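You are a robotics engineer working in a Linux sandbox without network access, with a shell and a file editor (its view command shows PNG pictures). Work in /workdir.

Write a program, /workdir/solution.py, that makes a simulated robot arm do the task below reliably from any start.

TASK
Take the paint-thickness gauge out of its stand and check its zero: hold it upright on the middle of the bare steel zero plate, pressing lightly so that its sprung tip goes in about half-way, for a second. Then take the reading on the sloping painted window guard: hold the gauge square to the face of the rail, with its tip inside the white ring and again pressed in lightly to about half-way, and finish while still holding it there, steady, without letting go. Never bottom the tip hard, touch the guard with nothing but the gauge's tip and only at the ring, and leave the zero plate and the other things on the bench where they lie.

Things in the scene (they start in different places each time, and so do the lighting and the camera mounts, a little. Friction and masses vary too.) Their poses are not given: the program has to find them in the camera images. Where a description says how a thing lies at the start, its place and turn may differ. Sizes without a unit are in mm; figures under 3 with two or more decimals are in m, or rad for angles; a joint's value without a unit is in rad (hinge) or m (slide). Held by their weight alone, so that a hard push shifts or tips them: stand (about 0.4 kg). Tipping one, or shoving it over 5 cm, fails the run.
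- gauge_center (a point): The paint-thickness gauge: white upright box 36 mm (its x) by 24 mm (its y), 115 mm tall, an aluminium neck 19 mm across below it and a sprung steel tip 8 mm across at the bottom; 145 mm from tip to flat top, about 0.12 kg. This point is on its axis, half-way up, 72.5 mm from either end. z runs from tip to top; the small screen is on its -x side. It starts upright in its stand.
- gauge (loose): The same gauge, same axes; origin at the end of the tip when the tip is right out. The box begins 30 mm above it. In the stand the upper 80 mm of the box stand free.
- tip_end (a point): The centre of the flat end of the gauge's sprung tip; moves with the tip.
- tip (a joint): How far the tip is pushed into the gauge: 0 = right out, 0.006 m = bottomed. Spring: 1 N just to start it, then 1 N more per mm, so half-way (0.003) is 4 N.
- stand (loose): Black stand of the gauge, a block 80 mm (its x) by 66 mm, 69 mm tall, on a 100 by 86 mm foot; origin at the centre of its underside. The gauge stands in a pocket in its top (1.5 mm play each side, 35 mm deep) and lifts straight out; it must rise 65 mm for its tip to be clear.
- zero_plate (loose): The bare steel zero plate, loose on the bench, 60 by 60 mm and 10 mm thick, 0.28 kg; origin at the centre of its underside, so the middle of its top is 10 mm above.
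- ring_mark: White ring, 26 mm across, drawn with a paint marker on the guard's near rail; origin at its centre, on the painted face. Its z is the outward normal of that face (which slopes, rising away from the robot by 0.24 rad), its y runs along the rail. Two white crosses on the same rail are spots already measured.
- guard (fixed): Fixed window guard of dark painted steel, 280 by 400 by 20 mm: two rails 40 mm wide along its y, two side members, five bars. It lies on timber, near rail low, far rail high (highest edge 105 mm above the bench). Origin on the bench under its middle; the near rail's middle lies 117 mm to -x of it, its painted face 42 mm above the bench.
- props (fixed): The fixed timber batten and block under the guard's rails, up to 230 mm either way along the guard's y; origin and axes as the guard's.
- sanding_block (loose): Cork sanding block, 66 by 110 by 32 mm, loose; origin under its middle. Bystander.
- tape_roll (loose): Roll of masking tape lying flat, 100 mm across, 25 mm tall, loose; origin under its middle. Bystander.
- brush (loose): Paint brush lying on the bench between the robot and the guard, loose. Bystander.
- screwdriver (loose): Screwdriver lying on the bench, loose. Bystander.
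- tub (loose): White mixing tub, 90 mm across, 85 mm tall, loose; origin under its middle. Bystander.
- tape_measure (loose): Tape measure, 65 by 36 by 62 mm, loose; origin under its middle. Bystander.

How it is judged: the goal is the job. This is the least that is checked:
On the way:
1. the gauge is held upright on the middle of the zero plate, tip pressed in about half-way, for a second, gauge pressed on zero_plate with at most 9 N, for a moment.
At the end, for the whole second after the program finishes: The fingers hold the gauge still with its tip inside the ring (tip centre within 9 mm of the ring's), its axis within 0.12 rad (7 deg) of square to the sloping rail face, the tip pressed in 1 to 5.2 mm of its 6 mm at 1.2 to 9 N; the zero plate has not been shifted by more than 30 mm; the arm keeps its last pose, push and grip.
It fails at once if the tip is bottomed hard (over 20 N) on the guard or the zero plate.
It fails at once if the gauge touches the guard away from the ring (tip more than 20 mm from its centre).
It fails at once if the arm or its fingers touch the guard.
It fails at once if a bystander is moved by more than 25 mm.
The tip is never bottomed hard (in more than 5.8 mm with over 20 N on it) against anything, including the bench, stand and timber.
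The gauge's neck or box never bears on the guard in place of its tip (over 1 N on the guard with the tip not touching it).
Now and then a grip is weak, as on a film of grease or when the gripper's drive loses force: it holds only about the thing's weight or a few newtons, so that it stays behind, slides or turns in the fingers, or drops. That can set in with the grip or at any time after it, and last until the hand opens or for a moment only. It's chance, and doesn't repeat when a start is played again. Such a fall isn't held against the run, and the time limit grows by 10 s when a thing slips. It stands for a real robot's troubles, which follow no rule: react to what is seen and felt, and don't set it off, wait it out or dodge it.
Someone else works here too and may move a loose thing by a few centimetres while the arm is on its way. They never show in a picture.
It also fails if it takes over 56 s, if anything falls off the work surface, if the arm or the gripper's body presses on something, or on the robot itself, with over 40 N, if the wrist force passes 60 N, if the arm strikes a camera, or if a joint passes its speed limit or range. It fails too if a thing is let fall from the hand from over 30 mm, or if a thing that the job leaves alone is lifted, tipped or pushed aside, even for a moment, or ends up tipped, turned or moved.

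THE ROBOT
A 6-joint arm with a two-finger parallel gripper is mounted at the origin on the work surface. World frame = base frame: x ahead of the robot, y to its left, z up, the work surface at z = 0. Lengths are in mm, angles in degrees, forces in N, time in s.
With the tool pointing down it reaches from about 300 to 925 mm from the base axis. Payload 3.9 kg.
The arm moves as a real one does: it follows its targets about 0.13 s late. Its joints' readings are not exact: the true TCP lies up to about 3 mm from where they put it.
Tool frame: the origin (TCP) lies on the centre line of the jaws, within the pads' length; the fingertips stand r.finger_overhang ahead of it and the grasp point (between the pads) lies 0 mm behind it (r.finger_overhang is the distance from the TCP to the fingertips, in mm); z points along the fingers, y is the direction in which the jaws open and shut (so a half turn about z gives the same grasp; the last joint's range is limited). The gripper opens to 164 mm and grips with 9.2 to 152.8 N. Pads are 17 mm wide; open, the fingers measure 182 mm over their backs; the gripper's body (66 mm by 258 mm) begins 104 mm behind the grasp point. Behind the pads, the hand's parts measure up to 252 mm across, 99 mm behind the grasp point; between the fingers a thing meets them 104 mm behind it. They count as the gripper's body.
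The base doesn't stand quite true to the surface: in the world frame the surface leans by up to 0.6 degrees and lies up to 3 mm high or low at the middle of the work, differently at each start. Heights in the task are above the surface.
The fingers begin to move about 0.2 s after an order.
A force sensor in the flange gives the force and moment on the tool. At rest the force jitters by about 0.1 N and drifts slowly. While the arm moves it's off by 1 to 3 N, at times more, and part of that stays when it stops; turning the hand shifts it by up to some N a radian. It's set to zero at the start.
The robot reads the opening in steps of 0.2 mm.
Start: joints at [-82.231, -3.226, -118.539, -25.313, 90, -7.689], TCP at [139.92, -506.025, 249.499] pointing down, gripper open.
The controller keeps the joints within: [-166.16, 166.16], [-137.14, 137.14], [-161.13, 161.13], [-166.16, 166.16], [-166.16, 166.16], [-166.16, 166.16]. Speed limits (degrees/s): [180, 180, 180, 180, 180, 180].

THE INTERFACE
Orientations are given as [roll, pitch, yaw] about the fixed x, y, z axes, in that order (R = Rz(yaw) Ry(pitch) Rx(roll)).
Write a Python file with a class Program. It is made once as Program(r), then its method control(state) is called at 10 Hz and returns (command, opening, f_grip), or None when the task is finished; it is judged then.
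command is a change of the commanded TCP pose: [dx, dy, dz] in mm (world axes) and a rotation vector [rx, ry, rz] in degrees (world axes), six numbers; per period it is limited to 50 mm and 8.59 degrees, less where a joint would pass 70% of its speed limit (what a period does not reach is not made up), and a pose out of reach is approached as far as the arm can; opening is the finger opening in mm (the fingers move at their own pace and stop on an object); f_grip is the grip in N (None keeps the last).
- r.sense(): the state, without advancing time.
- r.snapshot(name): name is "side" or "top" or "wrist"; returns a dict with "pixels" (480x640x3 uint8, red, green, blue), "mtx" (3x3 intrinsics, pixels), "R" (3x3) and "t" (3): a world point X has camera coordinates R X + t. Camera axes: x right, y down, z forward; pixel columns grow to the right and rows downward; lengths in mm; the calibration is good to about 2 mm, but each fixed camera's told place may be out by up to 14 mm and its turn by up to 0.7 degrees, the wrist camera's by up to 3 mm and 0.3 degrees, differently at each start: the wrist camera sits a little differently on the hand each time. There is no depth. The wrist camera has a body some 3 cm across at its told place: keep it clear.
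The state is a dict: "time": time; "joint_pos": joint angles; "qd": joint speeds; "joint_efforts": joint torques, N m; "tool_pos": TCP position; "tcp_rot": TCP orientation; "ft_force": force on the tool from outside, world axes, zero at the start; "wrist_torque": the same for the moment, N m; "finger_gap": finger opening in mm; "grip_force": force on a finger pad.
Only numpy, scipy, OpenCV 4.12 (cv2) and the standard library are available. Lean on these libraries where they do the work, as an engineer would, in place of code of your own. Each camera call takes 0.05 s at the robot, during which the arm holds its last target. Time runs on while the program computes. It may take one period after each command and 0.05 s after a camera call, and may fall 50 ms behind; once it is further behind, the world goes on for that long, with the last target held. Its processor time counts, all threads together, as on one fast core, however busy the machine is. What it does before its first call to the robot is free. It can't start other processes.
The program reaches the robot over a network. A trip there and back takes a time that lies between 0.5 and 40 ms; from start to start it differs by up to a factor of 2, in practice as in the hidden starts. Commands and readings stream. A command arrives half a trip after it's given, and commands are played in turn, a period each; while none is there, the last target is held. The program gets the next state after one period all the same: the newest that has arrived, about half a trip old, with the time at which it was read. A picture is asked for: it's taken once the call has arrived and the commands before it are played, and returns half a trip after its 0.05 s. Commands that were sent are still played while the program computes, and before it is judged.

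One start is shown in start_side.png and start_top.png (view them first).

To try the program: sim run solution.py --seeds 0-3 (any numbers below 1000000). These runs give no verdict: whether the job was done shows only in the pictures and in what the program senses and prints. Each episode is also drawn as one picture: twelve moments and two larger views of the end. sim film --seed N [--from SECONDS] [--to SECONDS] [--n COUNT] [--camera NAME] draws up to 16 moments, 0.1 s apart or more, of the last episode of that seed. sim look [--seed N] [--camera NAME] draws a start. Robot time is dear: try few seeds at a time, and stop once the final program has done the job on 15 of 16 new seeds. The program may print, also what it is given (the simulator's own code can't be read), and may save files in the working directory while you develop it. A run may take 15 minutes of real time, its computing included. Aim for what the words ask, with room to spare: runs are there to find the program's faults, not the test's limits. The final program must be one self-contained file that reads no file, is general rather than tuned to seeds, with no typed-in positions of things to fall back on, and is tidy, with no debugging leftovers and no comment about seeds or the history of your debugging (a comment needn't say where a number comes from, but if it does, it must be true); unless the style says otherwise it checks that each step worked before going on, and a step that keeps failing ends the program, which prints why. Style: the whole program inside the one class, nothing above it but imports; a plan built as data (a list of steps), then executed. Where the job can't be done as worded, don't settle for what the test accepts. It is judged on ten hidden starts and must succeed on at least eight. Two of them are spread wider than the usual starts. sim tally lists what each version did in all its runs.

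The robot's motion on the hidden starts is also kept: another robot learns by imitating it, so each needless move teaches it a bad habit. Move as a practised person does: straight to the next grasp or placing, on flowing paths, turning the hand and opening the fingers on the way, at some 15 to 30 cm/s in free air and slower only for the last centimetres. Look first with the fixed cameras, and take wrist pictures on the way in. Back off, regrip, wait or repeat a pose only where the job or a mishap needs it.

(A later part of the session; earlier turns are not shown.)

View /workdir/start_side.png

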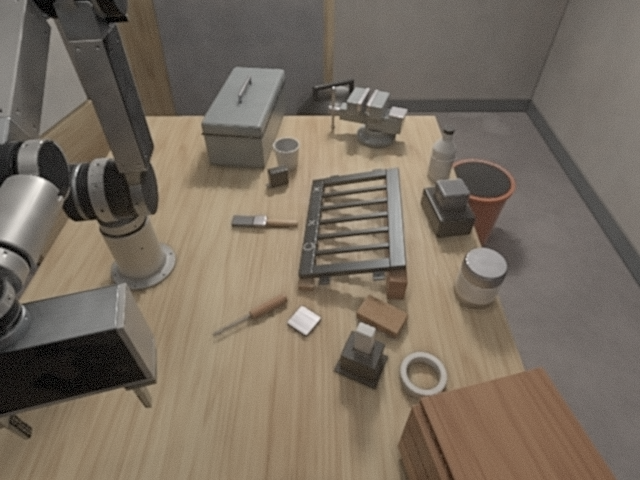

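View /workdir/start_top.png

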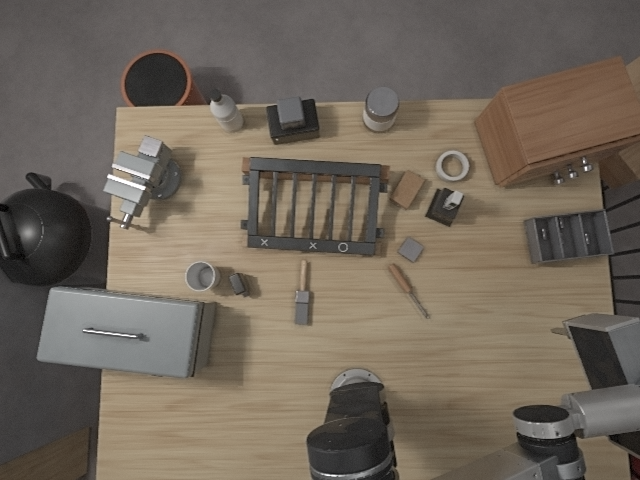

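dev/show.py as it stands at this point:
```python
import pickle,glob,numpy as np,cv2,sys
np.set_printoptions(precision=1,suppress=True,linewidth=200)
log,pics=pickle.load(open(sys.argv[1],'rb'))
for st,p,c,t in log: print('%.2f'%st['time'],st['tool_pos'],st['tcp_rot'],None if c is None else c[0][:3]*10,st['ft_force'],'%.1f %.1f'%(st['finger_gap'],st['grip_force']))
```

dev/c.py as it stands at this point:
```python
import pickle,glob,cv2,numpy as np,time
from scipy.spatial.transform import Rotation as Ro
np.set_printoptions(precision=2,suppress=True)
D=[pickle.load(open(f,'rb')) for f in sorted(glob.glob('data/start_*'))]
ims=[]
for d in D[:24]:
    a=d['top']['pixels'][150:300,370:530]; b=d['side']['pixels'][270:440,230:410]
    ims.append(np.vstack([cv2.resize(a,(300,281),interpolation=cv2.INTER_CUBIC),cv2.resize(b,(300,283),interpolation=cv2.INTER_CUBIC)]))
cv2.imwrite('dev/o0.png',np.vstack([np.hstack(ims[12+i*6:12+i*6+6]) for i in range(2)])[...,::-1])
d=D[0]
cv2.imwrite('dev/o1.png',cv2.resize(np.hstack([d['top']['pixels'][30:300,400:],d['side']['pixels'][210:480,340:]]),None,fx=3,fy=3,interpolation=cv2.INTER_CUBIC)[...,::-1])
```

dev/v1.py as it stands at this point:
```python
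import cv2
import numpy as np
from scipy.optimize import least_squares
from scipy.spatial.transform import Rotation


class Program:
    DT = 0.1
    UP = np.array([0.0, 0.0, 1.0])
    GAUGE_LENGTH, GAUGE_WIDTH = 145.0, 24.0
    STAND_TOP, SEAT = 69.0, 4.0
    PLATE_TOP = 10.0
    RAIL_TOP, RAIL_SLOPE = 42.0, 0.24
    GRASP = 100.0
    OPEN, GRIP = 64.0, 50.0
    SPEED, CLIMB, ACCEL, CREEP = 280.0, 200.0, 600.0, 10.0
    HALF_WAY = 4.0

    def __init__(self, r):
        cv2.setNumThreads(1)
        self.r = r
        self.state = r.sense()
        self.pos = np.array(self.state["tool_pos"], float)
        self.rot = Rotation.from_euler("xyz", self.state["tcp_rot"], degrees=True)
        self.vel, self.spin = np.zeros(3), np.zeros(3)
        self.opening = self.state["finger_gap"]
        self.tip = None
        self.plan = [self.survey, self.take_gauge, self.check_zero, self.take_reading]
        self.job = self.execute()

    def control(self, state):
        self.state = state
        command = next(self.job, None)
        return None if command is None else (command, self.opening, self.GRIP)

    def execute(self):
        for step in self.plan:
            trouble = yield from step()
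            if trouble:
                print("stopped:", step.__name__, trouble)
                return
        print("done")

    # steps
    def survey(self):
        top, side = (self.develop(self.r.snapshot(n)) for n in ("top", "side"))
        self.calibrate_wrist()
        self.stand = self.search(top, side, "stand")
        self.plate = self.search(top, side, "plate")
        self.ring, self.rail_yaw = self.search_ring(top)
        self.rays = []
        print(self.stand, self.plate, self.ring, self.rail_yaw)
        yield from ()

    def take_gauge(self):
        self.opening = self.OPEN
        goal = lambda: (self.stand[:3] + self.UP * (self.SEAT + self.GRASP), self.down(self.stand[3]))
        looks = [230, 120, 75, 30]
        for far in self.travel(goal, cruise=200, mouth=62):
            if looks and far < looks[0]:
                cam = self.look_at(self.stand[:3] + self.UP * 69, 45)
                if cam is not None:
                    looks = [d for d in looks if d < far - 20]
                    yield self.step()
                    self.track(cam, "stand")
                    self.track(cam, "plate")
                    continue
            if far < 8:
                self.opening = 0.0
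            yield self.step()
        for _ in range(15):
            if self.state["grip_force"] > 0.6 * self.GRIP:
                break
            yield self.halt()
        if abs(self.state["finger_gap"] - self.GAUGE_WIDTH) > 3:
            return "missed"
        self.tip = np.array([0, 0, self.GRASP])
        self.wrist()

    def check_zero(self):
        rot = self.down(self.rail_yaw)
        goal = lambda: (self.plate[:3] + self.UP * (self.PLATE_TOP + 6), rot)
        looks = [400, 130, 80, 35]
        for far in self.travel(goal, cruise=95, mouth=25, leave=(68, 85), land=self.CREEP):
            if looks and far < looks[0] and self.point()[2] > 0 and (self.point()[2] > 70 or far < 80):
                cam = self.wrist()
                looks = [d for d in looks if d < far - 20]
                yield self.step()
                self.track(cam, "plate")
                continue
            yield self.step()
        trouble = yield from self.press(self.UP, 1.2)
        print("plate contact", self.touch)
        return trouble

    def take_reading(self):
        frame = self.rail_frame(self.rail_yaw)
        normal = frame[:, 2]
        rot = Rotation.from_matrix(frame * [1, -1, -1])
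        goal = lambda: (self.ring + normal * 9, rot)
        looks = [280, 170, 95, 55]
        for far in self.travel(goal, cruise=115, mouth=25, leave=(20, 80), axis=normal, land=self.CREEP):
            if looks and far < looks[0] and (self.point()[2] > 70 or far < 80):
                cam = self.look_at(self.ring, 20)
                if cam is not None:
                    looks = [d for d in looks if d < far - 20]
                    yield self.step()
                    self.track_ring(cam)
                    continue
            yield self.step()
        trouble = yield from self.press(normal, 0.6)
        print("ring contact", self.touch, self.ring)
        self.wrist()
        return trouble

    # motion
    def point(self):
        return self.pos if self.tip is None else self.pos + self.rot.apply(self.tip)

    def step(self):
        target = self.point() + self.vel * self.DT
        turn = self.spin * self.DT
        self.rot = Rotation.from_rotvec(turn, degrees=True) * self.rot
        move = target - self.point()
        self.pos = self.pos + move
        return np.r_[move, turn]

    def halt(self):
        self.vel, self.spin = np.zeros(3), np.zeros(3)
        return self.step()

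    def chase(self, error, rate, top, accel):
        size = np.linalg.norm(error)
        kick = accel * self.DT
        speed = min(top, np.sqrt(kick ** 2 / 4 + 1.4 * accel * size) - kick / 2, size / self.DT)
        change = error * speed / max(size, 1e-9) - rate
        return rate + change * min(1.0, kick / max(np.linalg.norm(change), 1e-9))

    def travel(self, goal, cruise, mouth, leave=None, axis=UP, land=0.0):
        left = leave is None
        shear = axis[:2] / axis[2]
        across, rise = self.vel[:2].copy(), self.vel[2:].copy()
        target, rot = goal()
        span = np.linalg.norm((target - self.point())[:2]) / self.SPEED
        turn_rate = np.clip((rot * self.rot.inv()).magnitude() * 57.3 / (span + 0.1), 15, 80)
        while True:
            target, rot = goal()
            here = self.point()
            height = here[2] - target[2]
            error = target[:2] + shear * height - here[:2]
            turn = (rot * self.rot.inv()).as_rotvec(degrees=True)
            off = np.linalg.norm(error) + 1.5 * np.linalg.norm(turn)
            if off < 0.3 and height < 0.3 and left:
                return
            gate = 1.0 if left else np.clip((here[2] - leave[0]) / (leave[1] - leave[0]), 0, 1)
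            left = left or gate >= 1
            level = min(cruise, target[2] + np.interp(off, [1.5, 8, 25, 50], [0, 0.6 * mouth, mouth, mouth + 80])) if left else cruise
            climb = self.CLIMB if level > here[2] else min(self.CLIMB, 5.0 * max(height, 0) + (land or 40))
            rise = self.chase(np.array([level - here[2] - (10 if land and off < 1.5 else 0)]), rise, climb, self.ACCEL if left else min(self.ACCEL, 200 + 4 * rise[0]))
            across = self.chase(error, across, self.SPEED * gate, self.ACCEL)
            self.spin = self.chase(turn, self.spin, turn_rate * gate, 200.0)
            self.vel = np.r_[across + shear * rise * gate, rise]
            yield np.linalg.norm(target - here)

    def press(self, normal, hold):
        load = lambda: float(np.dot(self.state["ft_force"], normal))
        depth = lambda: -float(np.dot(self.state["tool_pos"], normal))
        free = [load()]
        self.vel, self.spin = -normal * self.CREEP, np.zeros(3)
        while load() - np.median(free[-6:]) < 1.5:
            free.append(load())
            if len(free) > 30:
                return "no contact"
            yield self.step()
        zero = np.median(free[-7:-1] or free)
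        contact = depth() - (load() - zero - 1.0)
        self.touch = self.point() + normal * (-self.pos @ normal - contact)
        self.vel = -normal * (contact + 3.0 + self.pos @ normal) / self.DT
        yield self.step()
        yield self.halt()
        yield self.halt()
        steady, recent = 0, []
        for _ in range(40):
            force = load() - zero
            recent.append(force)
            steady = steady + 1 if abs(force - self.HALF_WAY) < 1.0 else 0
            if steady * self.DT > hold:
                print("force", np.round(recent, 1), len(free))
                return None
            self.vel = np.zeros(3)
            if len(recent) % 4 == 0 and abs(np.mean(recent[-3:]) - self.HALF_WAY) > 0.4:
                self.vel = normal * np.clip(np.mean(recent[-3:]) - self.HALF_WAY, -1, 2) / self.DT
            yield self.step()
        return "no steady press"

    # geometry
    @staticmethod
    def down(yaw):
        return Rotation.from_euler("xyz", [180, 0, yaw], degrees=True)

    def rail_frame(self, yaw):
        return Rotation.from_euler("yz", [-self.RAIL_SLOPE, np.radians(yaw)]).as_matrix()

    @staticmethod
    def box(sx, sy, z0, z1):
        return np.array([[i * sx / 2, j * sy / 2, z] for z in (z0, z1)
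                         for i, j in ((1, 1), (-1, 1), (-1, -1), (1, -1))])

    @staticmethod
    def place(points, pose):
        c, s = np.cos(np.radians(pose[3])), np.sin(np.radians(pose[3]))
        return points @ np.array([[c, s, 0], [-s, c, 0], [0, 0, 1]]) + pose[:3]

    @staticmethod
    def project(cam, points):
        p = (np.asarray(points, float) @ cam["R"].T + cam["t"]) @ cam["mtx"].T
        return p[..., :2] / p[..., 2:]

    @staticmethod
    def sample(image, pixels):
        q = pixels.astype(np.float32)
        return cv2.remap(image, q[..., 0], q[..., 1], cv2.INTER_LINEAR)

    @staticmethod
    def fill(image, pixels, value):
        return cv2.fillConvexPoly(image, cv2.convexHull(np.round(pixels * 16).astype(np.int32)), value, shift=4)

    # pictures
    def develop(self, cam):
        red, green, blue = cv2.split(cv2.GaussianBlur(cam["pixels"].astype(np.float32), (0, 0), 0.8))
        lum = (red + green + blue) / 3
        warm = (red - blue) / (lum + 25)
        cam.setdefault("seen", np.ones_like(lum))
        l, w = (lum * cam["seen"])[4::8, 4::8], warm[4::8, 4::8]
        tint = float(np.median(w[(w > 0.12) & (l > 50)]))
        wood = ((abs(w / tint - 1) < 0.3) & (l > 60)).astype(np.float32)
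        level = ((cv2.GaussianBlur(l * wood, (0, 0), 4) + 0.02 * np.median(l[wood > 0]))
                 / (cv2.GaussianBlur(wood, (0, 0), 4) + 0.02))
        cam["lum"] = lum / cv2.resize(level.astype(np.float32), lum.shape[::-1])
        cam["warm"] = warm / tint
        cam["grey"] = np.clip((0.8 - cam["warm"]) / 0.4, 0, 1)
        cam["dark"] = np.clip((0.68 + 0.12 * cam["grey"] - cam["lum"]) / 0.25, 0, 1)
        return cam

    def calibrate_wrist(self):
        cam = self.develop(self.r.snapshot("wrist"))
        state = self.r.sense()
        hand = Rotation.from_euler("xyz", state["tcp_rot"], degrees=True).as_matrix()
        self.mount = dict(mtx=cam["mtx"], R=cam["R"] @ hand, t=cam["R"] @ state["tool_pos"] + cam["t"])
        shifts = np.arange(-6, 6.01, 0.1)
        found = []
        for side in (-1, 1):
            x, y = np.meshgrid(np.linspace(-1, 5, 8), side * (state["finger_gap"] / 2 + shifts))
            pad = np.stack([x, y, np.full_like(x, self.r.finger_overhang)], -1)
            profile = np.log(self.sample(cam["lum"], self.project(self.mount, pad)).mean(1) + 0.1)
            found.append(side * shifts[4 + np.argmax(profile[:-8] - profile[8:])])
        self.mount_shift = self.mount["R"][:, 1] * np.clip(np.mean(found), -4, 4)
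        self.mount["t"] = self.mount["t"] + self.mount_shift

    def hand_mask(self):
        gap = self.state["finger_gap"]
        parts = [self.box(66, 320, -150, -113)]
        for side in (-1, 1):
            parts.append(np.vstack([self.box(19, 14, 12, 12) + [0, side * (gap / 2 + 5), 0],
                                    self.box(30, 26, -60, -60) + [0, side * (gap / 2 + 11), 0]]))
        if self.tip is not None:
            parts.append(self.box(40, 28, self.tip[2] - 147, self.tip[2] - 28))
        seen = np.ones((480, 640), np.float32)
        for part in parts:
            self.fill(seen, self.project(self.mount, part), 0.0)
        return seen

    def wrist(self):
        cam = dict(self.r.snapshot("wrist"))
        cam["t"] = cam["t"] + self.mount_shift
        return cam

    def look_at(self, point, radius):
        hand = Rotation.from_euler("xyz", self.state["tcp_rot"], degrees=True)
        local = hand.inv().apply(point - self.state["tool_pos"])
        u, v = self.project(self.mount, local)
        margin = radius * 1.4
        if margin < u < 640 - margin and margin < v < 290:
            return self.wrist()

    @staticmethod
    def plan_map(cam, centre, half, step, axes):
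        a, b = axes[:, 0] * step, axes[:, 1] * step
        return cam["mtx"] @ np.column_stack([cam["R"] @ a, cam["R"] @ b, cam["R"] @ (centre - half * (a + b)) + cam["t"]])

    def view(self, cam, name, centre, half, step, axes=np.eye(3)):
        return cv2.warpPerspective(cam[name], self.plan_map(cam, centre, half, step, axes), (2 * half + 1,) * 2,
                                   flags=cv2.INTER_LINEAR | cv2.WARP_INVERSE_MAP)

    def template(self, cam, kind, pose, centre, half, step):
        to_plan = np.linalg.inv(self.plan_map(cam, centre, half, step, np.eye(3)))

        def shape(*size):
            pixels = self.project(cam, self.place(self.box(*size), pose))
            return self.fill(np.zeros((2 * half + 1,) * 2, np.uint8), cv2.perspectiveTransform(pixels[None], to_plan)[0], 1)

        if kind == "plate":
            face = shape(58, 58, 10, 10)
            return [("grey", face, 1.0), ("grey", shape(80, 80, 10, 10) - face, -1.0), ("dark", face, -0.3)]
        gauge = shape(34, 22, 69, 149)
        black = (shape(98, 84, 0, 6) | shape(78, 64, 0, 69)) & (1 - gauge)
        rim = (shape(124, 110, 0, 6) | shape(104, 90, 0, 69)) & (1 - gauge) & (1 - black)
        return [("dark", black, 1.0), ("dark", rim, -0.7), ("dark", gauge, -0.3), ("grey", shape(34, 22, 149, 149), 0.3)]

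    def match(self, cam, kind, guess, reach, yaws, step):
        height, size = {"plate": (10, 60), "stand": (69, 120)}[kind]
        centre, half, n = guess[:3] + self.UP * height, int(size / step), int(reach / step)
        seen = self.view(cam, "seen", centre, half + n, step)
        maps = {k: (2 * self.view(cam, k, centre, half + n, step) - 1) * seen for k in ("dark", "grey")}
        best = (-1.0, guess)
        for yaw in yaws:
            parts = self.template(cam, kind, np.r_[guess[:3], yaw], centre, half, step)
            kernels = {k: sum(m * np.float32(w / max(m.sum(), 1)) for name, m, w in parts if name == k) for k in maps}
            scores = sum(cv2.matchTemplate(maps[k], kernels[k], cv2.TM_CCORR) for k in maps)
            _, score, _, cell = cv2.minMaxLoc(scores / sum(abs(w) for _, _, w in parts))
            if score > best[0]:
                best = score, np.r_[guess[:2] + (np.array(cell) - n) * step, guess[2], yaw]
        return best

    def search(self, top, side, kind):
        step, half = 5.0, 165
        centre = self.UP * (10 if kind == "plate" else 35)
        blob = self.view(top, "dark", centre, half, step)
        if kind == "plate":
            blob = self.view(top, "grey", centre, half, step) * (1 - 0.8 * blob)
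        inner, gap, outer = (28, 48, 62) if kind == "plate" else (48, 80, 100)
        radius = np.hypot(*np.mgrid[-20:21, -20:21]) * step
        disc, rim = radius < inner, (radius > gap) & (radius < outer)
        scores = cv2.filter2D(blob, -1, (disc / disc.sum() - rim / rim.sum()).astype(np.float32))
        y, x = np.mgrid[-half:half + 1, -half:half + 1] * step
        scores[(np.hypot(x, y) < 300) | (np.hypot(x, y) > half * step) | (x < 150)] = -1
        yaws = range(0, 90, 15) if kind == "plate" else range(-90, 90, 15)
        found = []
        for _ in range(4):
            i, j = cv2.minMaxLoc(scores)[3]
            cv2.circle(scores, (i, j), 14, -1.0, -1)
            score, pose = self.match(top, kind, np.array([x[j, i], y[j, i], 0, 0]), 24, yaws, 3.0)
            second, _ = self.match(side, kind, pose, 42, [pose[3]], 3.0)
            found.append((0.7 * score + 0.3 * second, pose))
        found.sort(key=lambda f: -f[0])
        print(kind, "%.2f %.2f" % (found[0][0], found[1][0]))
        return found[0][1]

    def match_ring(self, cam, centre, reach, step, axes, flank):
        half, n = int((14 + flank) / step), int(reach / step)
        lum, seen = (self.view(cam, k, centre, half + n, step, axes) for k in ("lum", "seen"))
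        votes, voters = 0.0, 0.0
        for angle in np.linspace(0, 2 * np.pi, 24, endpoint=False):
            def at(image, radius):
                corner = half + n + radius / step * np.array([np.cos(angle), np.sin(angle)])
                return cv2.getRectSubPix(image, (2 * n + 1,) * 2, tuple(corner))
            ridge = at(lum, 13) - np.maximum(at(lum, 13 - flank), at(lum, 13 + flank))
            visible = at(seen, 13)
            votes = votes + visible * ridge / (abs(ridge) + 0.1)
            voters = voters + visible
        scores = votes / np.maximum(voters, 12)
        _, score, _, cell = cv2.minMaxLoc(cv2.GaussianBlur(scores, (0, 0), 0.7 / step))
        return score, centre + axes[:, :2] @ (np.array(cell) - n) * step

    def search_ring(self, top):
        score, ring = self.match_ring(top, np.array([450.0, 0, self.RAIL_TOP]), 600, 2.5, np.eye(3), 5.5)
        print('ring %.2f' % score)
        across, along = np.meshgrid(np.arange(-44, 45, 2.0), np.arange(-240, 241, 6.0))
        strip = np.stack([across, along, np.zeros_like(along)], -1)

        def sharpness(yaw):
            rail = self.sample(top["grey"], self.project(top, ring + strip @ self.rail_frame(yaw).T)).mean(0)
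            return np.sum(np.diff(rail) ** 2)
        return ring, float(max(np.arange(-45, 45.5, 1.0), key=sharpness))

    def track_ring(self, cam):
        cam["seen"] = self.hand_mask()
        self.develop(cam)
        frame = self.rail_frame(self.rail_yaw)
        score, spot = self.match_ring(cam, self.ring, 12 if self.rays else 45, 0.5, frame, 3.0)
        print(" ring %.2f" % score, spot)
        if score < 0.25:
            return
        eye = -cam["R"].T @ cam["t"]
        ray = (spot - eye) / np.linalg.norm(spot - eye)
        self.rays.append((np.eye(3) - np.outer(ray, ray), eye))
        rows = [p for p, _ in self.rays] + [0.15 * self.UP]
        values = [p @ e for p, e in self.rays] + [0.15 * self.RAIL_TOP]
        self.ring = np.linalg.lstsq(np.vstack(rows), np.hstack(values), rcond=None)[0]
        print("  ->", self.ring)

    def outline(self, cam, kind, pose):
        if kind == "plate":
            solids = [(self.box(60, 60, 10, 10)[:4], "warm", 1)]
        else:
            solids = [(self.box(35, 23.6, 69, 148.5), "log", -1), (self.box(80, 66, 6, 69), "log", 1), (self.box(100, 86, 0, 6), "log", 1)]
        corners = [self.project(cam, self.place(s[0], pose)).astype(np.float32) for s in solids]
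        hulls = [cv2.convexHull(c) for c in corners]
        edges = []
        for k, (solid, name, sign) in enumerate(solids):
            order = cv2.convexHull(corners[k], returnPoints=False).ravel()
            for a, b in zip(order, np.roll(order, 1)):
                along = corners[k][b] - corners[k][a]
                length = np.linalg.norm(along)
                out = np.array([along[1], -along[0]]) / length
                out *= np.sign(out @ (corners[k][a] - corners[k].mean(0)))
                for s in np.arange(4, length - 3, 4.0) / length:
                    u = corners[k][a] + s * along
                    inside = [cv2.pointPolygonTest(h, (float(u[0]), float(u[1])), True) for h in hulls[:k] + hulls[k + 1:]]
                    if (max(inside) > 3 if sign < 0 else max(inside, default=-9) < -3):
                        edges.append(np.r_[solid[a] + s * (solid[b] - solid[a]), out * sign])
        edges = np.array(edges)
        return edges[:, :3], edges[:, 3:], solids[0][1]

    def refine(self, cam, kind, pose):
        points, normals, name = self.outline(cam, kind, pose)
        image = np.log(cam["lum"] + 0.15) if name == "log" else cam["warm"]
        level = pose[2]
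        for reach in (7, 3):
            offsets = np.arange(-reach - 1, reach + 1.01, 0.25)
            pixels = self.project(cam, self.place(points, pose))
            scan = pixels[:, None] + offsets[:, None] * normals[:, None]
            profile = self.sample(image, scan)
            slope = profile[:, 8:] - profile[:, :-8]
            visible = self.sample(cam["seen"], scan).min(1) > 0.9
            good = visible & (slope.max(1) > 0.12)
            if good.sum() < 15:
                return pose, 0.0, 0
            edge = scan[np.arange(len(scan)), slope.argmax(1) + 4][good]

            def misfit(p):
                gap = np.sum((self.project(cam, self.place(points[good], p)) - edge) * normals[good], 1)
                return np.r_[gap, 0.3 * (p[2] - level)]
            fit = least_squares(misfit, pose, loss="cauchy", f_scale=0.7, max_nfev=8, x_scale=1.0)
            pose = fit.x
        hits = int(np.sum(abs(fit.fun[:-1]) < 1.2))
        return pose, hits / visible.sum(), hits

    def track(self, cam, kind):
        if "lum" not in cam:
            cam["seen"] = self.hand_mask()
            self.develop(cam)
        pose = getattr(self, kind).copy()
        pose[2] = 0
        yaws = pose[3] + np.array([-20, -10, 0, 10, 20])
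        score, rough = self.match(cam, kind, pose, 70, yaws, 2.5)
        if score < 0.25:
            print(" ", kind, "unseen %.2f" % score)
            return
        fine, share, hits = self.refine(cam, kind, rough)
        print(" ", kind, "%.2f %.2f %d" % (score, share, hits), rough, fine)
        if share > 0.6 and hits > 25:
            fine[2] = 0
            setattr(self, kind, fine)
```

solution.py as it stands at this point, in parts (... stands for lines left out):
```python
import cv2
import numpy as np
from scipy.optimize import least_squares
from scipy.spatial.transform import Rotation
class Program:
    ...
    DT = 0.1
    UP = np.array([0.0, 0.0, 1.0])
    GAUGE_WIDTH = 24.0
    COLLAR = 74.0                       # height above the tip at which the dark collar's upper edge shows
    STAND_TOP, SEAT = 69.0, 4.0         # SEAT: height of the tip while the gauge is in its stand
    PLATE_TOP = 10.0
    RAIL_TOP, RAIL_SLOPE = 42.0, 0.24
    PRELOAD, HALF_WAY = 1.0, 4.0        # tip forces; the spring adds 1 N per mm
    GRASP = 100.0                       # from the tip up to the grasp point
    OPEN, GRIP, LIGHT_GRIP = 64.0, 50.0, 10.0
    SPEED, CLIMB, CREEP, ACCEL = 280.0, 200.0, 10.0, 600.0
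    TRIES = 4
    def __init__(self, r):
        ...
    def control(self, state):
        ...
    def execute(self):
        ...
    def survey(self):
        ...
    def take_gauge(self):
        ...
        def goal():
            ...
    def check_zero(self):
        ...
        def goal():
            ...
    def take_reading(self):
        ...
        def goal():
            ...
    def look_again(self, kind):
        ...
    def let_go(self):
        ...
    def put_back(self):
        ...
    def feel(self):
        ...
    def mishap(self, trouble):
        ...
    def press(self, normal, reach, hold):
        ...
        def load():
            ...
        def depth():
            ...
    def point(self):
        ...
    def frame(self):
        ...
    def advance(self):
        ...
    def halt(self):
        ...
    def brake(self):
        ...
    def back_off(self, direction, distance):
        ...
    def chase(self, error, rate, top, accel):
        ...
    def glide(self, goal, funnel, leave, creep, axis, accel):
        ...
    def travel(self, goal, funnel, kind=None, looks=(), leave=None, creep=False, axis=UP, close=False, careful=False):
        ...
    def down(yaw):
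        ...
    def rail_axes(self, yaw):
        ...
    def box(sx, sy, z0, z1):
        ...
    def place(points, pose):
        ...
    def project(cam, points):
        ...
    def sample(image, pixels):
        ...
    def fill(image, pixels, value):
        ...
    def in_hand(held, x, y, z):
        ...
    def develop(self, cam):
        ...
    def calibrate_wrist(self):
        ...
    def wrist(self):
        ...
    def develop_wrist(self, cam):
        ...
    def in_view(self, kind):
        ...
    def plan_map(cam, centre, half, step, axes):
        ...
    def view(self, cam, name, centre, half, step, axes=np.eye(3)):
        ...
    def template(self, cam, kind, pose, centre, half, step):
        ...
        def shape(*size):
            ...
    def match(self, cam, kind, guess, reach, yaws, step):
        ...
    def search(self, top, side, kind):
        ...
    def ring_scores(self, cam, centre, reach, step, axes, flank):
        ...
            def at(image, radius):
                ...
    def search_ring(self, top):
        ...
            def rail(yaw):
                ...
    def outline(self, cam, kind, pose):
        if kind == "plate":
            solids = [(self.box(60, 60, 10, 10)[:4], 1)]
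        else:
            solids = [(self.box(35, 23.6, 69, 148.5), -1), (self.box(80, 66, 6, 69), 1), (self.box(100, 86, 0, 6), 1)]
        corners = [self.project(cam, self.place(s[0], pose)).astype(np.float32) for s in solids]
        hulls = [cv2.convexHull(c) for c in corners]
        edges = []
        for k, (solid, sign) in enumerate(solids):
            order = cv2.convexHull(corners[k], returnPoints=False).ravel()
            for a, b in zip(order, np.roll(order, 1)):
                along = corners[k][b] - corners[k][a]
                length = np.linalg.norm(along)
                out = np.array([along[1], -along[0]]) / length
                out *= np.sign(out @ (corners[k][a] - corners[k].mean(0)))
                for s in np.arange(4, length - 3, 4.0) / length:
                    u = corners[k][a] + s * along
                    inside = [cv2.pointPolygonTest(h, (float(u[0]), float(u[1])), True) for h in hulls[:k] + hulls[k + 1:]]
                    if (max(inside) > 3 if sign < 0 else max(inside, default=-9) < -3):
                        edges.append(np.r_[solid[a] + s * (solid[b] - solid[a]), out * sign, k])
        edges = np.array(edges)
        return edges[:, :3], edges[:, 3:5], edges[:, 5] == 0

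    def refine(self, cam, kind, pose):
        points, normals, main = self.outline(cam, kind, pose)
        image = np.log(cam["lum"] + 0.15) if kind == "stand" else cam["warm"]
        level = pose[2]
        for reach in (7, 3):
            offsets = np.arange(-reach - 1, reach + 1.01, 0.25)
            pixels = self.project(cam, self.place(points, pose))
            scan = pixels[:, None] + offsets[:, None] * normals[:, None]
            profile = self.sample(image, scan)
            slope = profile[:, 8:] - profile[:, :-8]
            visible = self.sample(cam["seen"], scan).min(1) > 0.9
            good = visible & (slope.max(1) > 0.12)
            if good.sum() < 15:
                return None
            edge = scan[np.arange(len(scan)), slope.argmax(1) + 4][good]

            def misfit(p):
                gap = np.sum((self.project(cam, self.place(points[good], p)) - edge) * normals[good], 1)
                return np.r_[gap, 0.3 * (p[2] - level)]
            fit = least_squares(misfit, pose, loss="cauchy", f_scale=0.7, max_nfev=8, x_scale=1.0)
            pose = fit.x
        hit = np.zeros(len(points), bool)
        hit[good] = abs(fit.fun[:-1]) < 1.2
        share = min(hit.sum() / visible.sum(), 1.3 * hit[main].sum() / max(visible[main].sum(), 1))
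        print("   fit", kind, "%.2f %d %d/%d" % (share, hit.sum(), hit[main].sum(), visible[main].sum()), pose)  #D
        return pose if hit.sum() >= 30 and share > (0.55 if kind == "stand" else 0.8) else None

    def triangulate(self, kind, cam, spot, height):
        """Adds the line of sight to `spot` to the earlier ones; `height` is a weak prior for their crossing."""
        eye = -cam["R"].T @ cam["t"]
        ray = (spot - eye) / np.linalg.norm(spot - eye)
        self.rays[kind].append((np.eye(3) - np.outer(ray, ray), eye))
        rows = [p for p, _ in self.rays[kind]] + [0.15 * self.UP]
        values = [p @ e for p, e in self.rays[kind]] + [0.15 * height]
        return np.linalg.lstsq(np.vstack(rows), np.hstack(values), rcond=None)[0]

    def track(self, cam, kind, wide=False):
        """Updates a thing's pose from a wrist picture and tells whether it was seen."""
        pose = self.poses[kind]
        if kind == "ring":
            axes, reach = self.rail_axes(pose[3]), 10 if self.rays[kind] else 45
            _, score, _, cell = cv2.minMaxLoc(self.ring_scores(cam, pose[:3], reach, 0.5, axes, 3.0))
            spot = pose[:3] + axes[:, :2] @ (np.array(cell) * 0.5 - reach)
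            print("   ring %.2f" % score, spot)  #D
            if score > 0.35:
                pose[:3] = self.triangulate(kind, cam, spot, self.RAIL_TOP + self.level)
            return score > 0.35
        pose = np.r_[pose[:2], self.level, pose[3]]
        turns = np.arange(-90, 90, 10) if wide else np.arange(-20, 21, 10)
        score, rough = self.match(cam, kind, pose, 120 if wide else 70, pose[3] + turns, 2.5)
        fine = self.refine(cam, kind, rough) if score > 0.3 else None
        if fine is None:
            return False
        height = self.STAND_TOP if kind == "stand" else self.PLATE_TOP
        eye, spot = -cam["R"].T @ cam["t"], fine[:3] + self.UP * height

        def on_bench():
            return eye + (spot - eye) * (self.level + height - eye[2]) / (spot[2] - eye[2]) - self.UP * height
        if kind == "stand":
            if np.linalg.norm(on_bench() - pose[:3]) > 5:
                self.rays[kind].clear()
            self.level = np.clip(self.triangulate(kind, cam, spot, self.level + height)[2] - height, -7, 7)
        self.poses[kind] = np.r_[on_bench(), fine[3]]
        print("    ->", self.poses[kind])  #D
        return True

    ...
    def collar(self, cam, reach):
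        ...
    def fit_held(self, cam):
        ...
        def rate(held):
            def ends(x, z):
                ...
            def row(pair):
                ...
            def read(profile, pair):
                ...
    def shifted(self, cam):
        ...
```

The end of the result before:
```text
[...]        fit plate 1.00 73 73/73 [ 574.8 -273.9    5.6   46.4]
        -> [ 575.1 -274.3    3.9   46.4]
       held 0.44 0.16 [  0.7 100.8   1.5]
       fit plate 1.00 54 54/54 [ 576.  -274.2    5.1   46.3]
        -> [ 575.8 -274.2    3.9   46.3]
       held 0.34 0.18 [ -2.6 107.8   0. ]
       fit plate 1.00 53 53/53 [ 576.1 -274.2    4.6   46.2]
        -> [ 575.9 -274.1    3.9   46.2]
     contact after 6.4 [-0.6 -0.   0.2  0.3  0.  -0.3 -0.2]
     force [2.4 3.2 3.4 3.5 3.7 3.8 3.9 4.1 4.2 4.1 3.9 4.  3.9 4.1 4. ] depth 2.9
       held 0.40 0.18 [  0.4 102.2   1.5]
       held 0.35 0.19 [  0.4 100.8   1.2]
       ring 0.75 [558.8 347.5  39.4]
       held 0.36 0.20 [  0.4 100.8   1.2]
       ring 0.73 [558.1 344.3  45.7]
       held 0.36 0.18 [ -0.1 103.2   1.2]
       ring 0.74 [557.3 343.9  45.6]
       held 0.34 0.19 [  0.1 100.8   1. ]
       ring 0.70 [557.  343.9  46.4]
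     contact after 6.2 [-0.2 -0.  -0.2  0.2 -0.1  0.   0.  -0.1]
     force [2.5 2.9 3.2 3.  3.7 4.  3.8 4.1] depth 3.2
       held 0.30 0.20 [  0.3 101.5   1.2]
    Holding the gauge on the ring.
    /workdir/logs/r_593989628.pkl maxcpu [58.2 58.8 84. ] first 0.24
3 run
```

```bash
cd /workdir; cat > dev/o.py <<'E'
import pickle,glob,numpy as np,cv2,sys,time
sys.path.insert(0,'.')
from solution import *
np.set_printoptions(precision=1,suppress=True,linewidth=220);cv2.setNumThreads(1)
def load(f):
    log,pics=pickle.load(open(f,'rb'));P=Program.__new__(Program);P.held=None
    P.r=type('R',(),dict(finger_overhang=11,snapshot=lambda s,n:dict(pics[2][2]),sense=lambda s:pics[2][3]))();P.calibrate_wrist()
    return P,log,pics
def cam(P,p):
    P.state=p[3];c=dict(p[2]);c['t']=c['t']+P.mount_shift;return P.develop_wrist(c)
if __name__=='__main__':
  ims=[]
  for f,pose,idx in(('logs/r_580874600.pkl',[413,-290,0,-6],(3,4,5)),('logs/r_575201433.pkl',[601.5,-286.6,4,-29.4],(4,5,6)),('logs/r_593989628.pkl',[435,-209,0,39],(3,4,5))):
    P,log,pics=load(f)
    for i in idx:
        c=cam(P,pics[i]);s,r=P.match(c,'stand',np.array(pose,float),20,[pose[3]],2.5)
        pts,n,m=P.outline(c,'stand',r)
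        import io,contextlib
        b=io.StringIO()
        with contextlib.redirect_stdout(b): P.refine(c,'stand',r)
        print(b.getvalue(),end='');fine=np.array(b.getvalue().split('[')[1].split(']')[0].split(),float)
        q=P.project(c,P.place(pts,fine));ce=(q.mean(0)-100).astype(int)
        im=cv2.resize(cv2.getRectSubPix(c['pixels'],(201,201),tuple(map(float,ce+100))),None,fx=3,fy=3,interpolation=cv2.INTER_CUBIC)
        for u in q: cv2.circle(im,tuple(((u-ce+.5)*3).astype(int)),1,(255,0,0),-1)
        ims.append(im)
  cv2.imwrite('dev/o0.png',np.vstack([np.hstack(ims[i*3:i*3+3]) for i in range(3)])[...,::-1])
E
python3 dev/o.py; python3 dev/show.py logs/r_593989628.pkl | sed -n 28,56p | cut -c1-130
```

View /workdir/dev/o0.png

```text
   fit stand 0.69 89 19/36 [ 416.4 -283.5  -11.8   -5.6]
   fit stand 0.67 83 19/37 [ 415.  -287.9  -17.2   -6.3]
   fit stand 0.63 107 20/41 [ 411.8 -291.1   -6.6   -6.9]
   fit stand 0.68 91 20/38 [ 602.5 -286.6    4.6  -29.5]
   fit stand 0.44 77 16/47 [ 601.7 -286.7    4.3  -29.5]
   fit stand 0.90 77 34/38 [ 601.1 -286.5   10.7  -29.4]
   fit stand 0.36 94 10/36 [ 436.6 -208.3   -2.    39.3]
   fit stand 0.84 105 31/46 [ 435.3 -208.8    1.2   38.9]
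   fit stand 0.82 118 29/46 [ 434.8 -208.9    0.9   39. ]
3.21 [ 434.7 -209.5  105.6] [180.   -0.1  39. ] [0. 0. 0.] [ 4.5 -3.6  0.3] 56.0 0.0
3.31 [ 434.8 -209.5  105.1] [180.   -0.1  39. ] [0. 0. 0.] [ 4.4 -3.4  0.5] 41.9 0.0
3.41 [ 434.8 -209.4  105. ] [180.   -0.1  39. ] [0. 0. 0.] [ 4.6 -3.3  0.5] 26.9 0.0
3.51 [ 434.9 -209.4  105. ] [180.   -0.1  39. ] [ 0.  0. 20.] [ 4.1 -3.3  1.9] 23.7 50.0
3.67 [ 434.9 -209.4  105. ] [180.   -0.1  39. ] [ 0.  0. 48.] [ 5.1 -3.2  1.2] 23.9 8.9
3.77 [ 433.8 -208.8  105.4] [-179.9   -0.    39. ] [ 0.   0.  87.2] [ 4.1 -2.9 -1.2] 23.9 6.6
3.87 [ 433.8 -208.8  109.6] [-179.9   -0.    39. ] [  0.    0.  142.1] [ 3.6 -3.4 -2.3] 23.9 6.6
4.03 [ 434.4 -209.2  120.1] [-180.    -0.1   39. ] [ 0.   0.  52.1] [ 4.2 -3.9 -2.6] 23.9 6.6
4.12 [ 434.5 -209.2  129.7] [-180.    -0.1   39. ] [0. 0. 0.] [ 4.5 -3.6 -0.8] 23.7 50.0
4.22 [ 434.8 -209.4  136.9] [180.   -0.1  39. ] [0. 0. 0.] [ 4.4 -2.7 -0.1] 23.7 50.0
4.33 [ 434.7 -209.4  139. ] [180.   -0.1  39. ] [0. 0. 0.] [ 4.8 -3.6 -0.9] 23.7 50.0
4.42 [ 434.5 -209.3  139.3] [-180.    -0.1   39. ] [  0.   0. -30.] [ 4.7 -3.7 -1.3] 23.7 50.0
4.59 [ 434.6 -209.3  139.4] [-180.    -0.1   39. ] [  0.   0. -30.] [ 4.2 -3.1 -1. ] 23.9 10.0
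4.69 [ 435.5 -209.9  138.5] [179.9  -0.1  39. ] [  0.   0. -30.] [ 4.1 -3.2  0. ] 23.9 10.0
4.79 [ 435.3 -209.7  135.3] [179.9  -0.1  39. ] [0. 0. 0.] [ 4.1 -3.7 -0.8] 23.9 10.0
4.89 [ 434.9 -209.6  132.3] [180.   -0.1  39. ] [0. 0. 0.] [ 4.8 -3.4 -1.5] 23.9 10.0
4.99 [ 434.8 -209.4  131.1] [180.   -0.1  39. ] [0. 0. 0.] [ 4.5 -3.5 -0.9] 23.9 10.0
5.15 [ 434.8 -209.5  130.9] [180.   -0.1  39. ] [0. 0. 0.] [ 4.8 -3.5 -0.7] 23.9 10.0
5.25 [ 434.8 -209.5  130.8] [180.   -0.1  39. ] [0. 0. 0.] [ 4.3 -3.2 -0.8] 23.9 10.0
5.35 [ 434.8 -209.5  130.8] [180.   -0.1  39. ] [0. 0. 0.] [ 4.4 -3.5  0.4] 32.1 0.0
5.45 [ 434.8 -209.5  130.8] [180.   -0.1  39. ] [  0.   0. -60.] [ 4.4 -3.4  0.5] 46.2 0.0
5.61 [ 435.  -209.6  130.3] [179.9  -0.1  39. ] [  0.   0. -16.] [ 4.3 -3.3  1.8] 62.9 0.0
5.71 [ 434.9 -209.5  126.6] [180.   -0.1  39. ] [ 0.   0.  10.4] [ 4.8 -3.4 -0.1] 63.8 0.0
5.81 [ 434.5 -209.3  123.9] [-180.    -0.1   39. ] [ 0.   0.  34.6] [ 4.4 -3.   0. ] 64.0 0.0
5.91 [ 434.5 -209.2  123.8] [-180.    -0.1   39. ] [ 0.   0.  68.4] [ 4.7 -3.3  0.6] 64.0 0.0
6.01 [ 433.8 -208.8  125.8] [-179.9   -0.    39. ] [  0.    0.  115.7] [ 4.4 -3.  -0.8] 64.0 0.0
6.11 [ 434.1 -209.   132.2] [-179.9   -0.    39. ] [  0.    0.  175.7] [ 4.7 -2.8 -1.4] 64.0 0.0
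6.21 [ 434.3 -209.1  142.7] [-179.9   -0.    39. ] [-19.7   0.9 200. ] [ 5.  -3.  -0.5] 64.0 0.0
6.31 [ 434.3 -209.1  158.1] [-179.9   -0.    39. ] [-79.6   3.7 200. ] [ 4.9 -3.2 -1. ] 64.0 0.0
```

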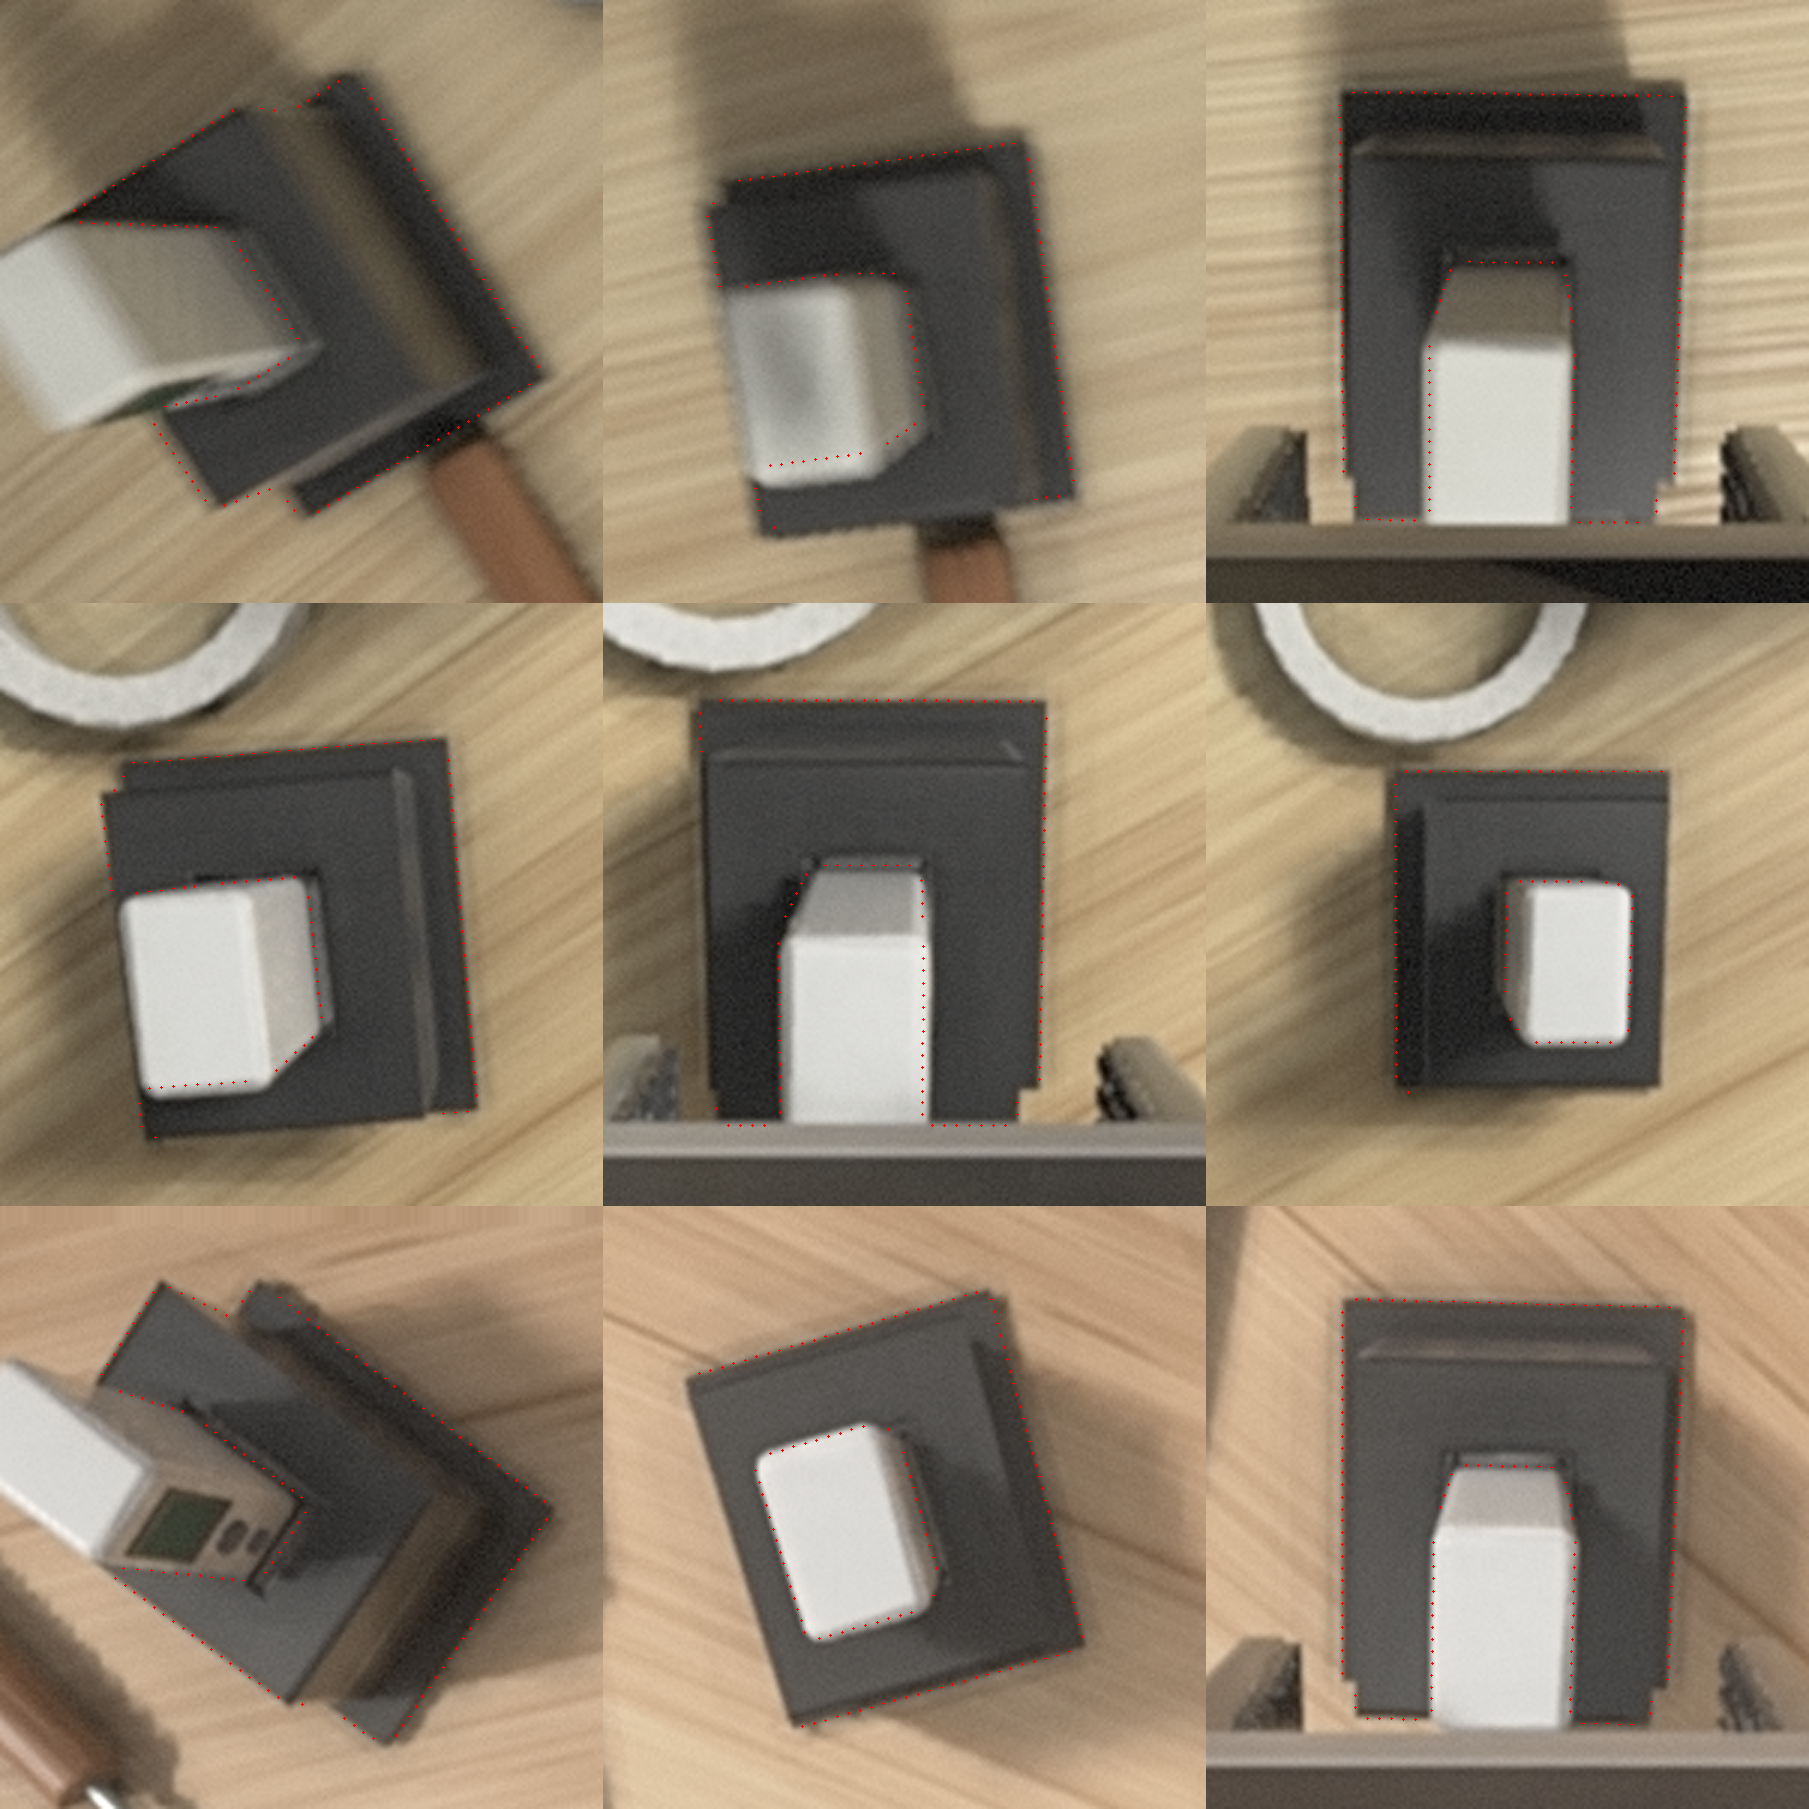

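```bash
cd /workdir; python3 - <<'E'
s=open('solution.py').read()
s=s.replace('image = np.log(cam["lum"] + 0.15) if kind == "stand" else cam["warm"]','image = cam["lum" if kind == "stand" else "warm"]')
s=s.replace("slope.max(1) > 0.12","slope.max(1) > 0.06")
a=s.index("        hit = np.zeros(len(points), bool)");b=s.index("    def triangulate")
s=s[:a]+'''        hits = np.sum(abs(fit.fun[:-1]) < 1.5)
        print("   fit", kind, "%.2f %d" % (hits / visible.sum(), hits), pose)  #D
        return pose if hits >= 30 and hits > (0.55 if kind == "stand" else 0.8) * visible.sum() else None

    def gauge_in_stand(self, cam, pose):
        """Whether something far brighter than the stand's top rises out of its pocket."""
        def brightness(points):
            pixels = self.project(cam, self.place(points, pose))[None]
            seen = self.sample(cam["seen"], pixels) > 0.9
            return np.median(self.sample(cam["lum"], pixels)[seen]) if seen.any() else np.nan
        gauge = np.vstack([self.box(26, 14, z, z + 10) for z in (80, 100, 135)])
        print("   gauge %.2f" % (brightness(gauge) / brightness(self.box(70, 56, 69, 69))))  #D
        return brightness(gauge) > 1.3 * brightness(self.box(70, 56, 69, 69))

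'''+s[b:]
s=s.replace("points, normals, main =","points, normals =").replace("out * sign, k])","out * sign])").replace("edges[:, 3:5], edges[:, 5] == 0","edges[:, 3:]").replace("self.box(35, 23.6, 69, 148.5)","self.box(35.5, 24, 69, 148.5)")
s=s.replace("        if fine is None:\n","        if fine is None or (kind == \"stand\" and not self.gauge_in_stand(cam, fine)):\n")
open('solution.py','w').write(s)
E
cat > dev/e.py <<'E'
import sys;sys.path.insert(0,'dev')
from o import *
import io,contextlib
for f in sorted(glob.glob('old/r_*'))+sorted(glob.glob('logs/r_*')):
    P,log,pics=load(f);top,side=P.develop(dict(pics[0][2])),P.develop(dict(pics[1][2]))
    P.poses={k:P.search(top,side,k)[1] for k in('stand','plate')};P.level=0.;P.rays={'stand':[]};o=''
    for p in pics[3:12]:
        if p[3]['grip_force']>5: continue
        b=io.StringIO()
        with contextlib.redirect_stdout(b): ok=P.track(cam(P,p),'stand')
        t=b.getvalue().replace('[',' ').replace(']',' ').split()
        o+='| %s %s z%5s g%s L%4.1f '%(t[2],t[3],t[6],t[9],P.level) if len(t)>9 else '| '+' '.join(t)
    print(f[-12:],o)
E
python3 dev/e.py
```

```text
30459175.pkl | 0.81 116 z -4.1 g2.71 L 0.0 | 0.82 111 z -1.9 g3.18 L-0.4 | 0.73 85 z -1.3 g3.18 L-0.4 
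31641045.pkl | 0.88 133 z -7.2 g1.91 L-0.0 | 0.92 131 z -5.3 g2.40 L-3.3 | 0.70 92 z  -6. g1.79 L-4.5 
32369646.pkl | 0.73 86 z  2.8 g2.32 L-0.0 | 0.93 137 z   3. g2.46 L 3.9 | 0.84 104 z  2.8 g2.35 L 5.0 
33018245.pkl | 0.81 115 z  0.1 g2.01 L-0.0 | 0.86 97 z  1.3 g2.26 L 1.5 | 1.00 110 z  1.2 g2.18 L 2.3 | 0.91 107 z  0.6 g2.10 L 2.5 
51318694.pkl | 0.79 65 z -1.8 g1.49 L-0.0 | 0.81 87 z -8.5 g2.35 L 2.2 | 0.79 97 z  8.4 g2.23 L 3.3 
54716904.pkl | 0.77 97 z -1.2 g1.75 L-0.0 | 0.81 95 z -1.4 g2.08 L 0.1 | 0.84 98 z -3.9 g2.43 L 1.9 | 0.81 82 z -5.7 g2.40 L 1.8 
55507147.pkl | 0.82 75 z -0.3 g2.51 L-0.0 | 0.80 75 z -0.2 g2.56 L 0.5 | 0.96 103 z  2.5 g2.12 L 2.5 | 0.90 113 z -0.1 g1.89 L 3.4 
58342918.pkl | 0.76 102 z  0.4 g1.44 L-0.0 | 0.74 87 z  1.3 g2.04 L 0.7 | 0.94 130 z -0.6 g1.71 L 2.9 | 0.92 118 z -0.6 g1.48 L 3.7 
74017541.pkl | 0.79 115 z  5.3 g3.20 L-0.0 | 0.86 100 z 14.8 g3.74 L 1.0 | 0.85 97 z  2.3 g3.52 L 6.2 | 0.72 72 z   4. g2.71 L 7.0 
75399631.pkl | 0.73 105 z  -1. g1.46 L-0.0 | 0.78 115 z  1.9 g2.42 L 1.1 | 0.90 129 z  1.2 g2.55 L 1.5 | 0.90 113 z  0.5 g2.58 L 1.7 
76479776.pkl | 0.72 92 z  3.5 g1.00 L 0.0 | 0.82 115 z  2.9 g2.40 L 0.0 | 0.92 126 z  1.3 g2.83 L 3.2 | 0.86 107 z   2. g2.85 L 4.2 
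76757714.pkl | 0.86 123 z  -7. g2.08 L-0.0 | 0.73 81 z -6.6 g2.18 L 2.6 | 0.87 127 z -4.2 g2.68 L 4.6 | 0.82 101 z  -6. g2.73 L 5.2 
07617743.pkl | 0.83 116 z  0.3 g1.38 L-0.0 | 0.94 109 z  -0. g2.56 L 3.6 | 0.59 77 z  1.6 g1.73 L 5.0 | 0.67 85 z  0.7 g1.69 L 5.0 
07991917.pkl | 0.73 88 z -0.8 g1.60 L 0.0 | 0.82 119 z  2.3 g2.01 L 1.9 | 1.00 140 z  0.4 g1.88 L 3.6 | 0.94 92 z  0.7 g1.67 L 3.7 
11154309.pkl | 0.79 81 z -4.8 g1.62 L-0.0 | 0.77 82 z -6.3 g1.51 L-0.9 | 0.65 71 z  -8. g2.36 L 0.1 | 0.65 82 z -5.1 g1.98 L 0.5 
75201433.pkl | 0.70 93 z  5.2 g3.23 L-0.0 | 0.85 92 z 12.6 g4.11 L 3.9 | 0.79 88 z  2.5 g3.48 L 7.0 | 0.94 82 z 11.7 g3.00 L 7.0 | 0.94 82 z 12.1 g2.96 L 7.0 | 0.96 109 z  9.4 g3.30 L 7.0 | 0.81 106 z  4.6 g2.99 L 7.0 | 0.85 74 z 11.4 g3.00 L 7.0 | 0.85 74 z 12.8 g2.98 L 7.0 
80874600.pkl | 0.88 114 z -6.8 g2.01 L-0.0 | 0.78 83 z -8.2 g2.45 L 2.1 | 0.76 102 z -5.7 g3.05 L 4.3 
93989628.pkl | 0.73 93 z -0.8 g1.45 L-0.0 | 0.92 116 z  1.5 g2.54 L 0.6 | 0.89 124 z  1.5 g2.52 L 1.1 | 0.66 78 z  0.6 g2.49 L 1.3 | 0.90 78 z   3. g3.05 L 1.5
```

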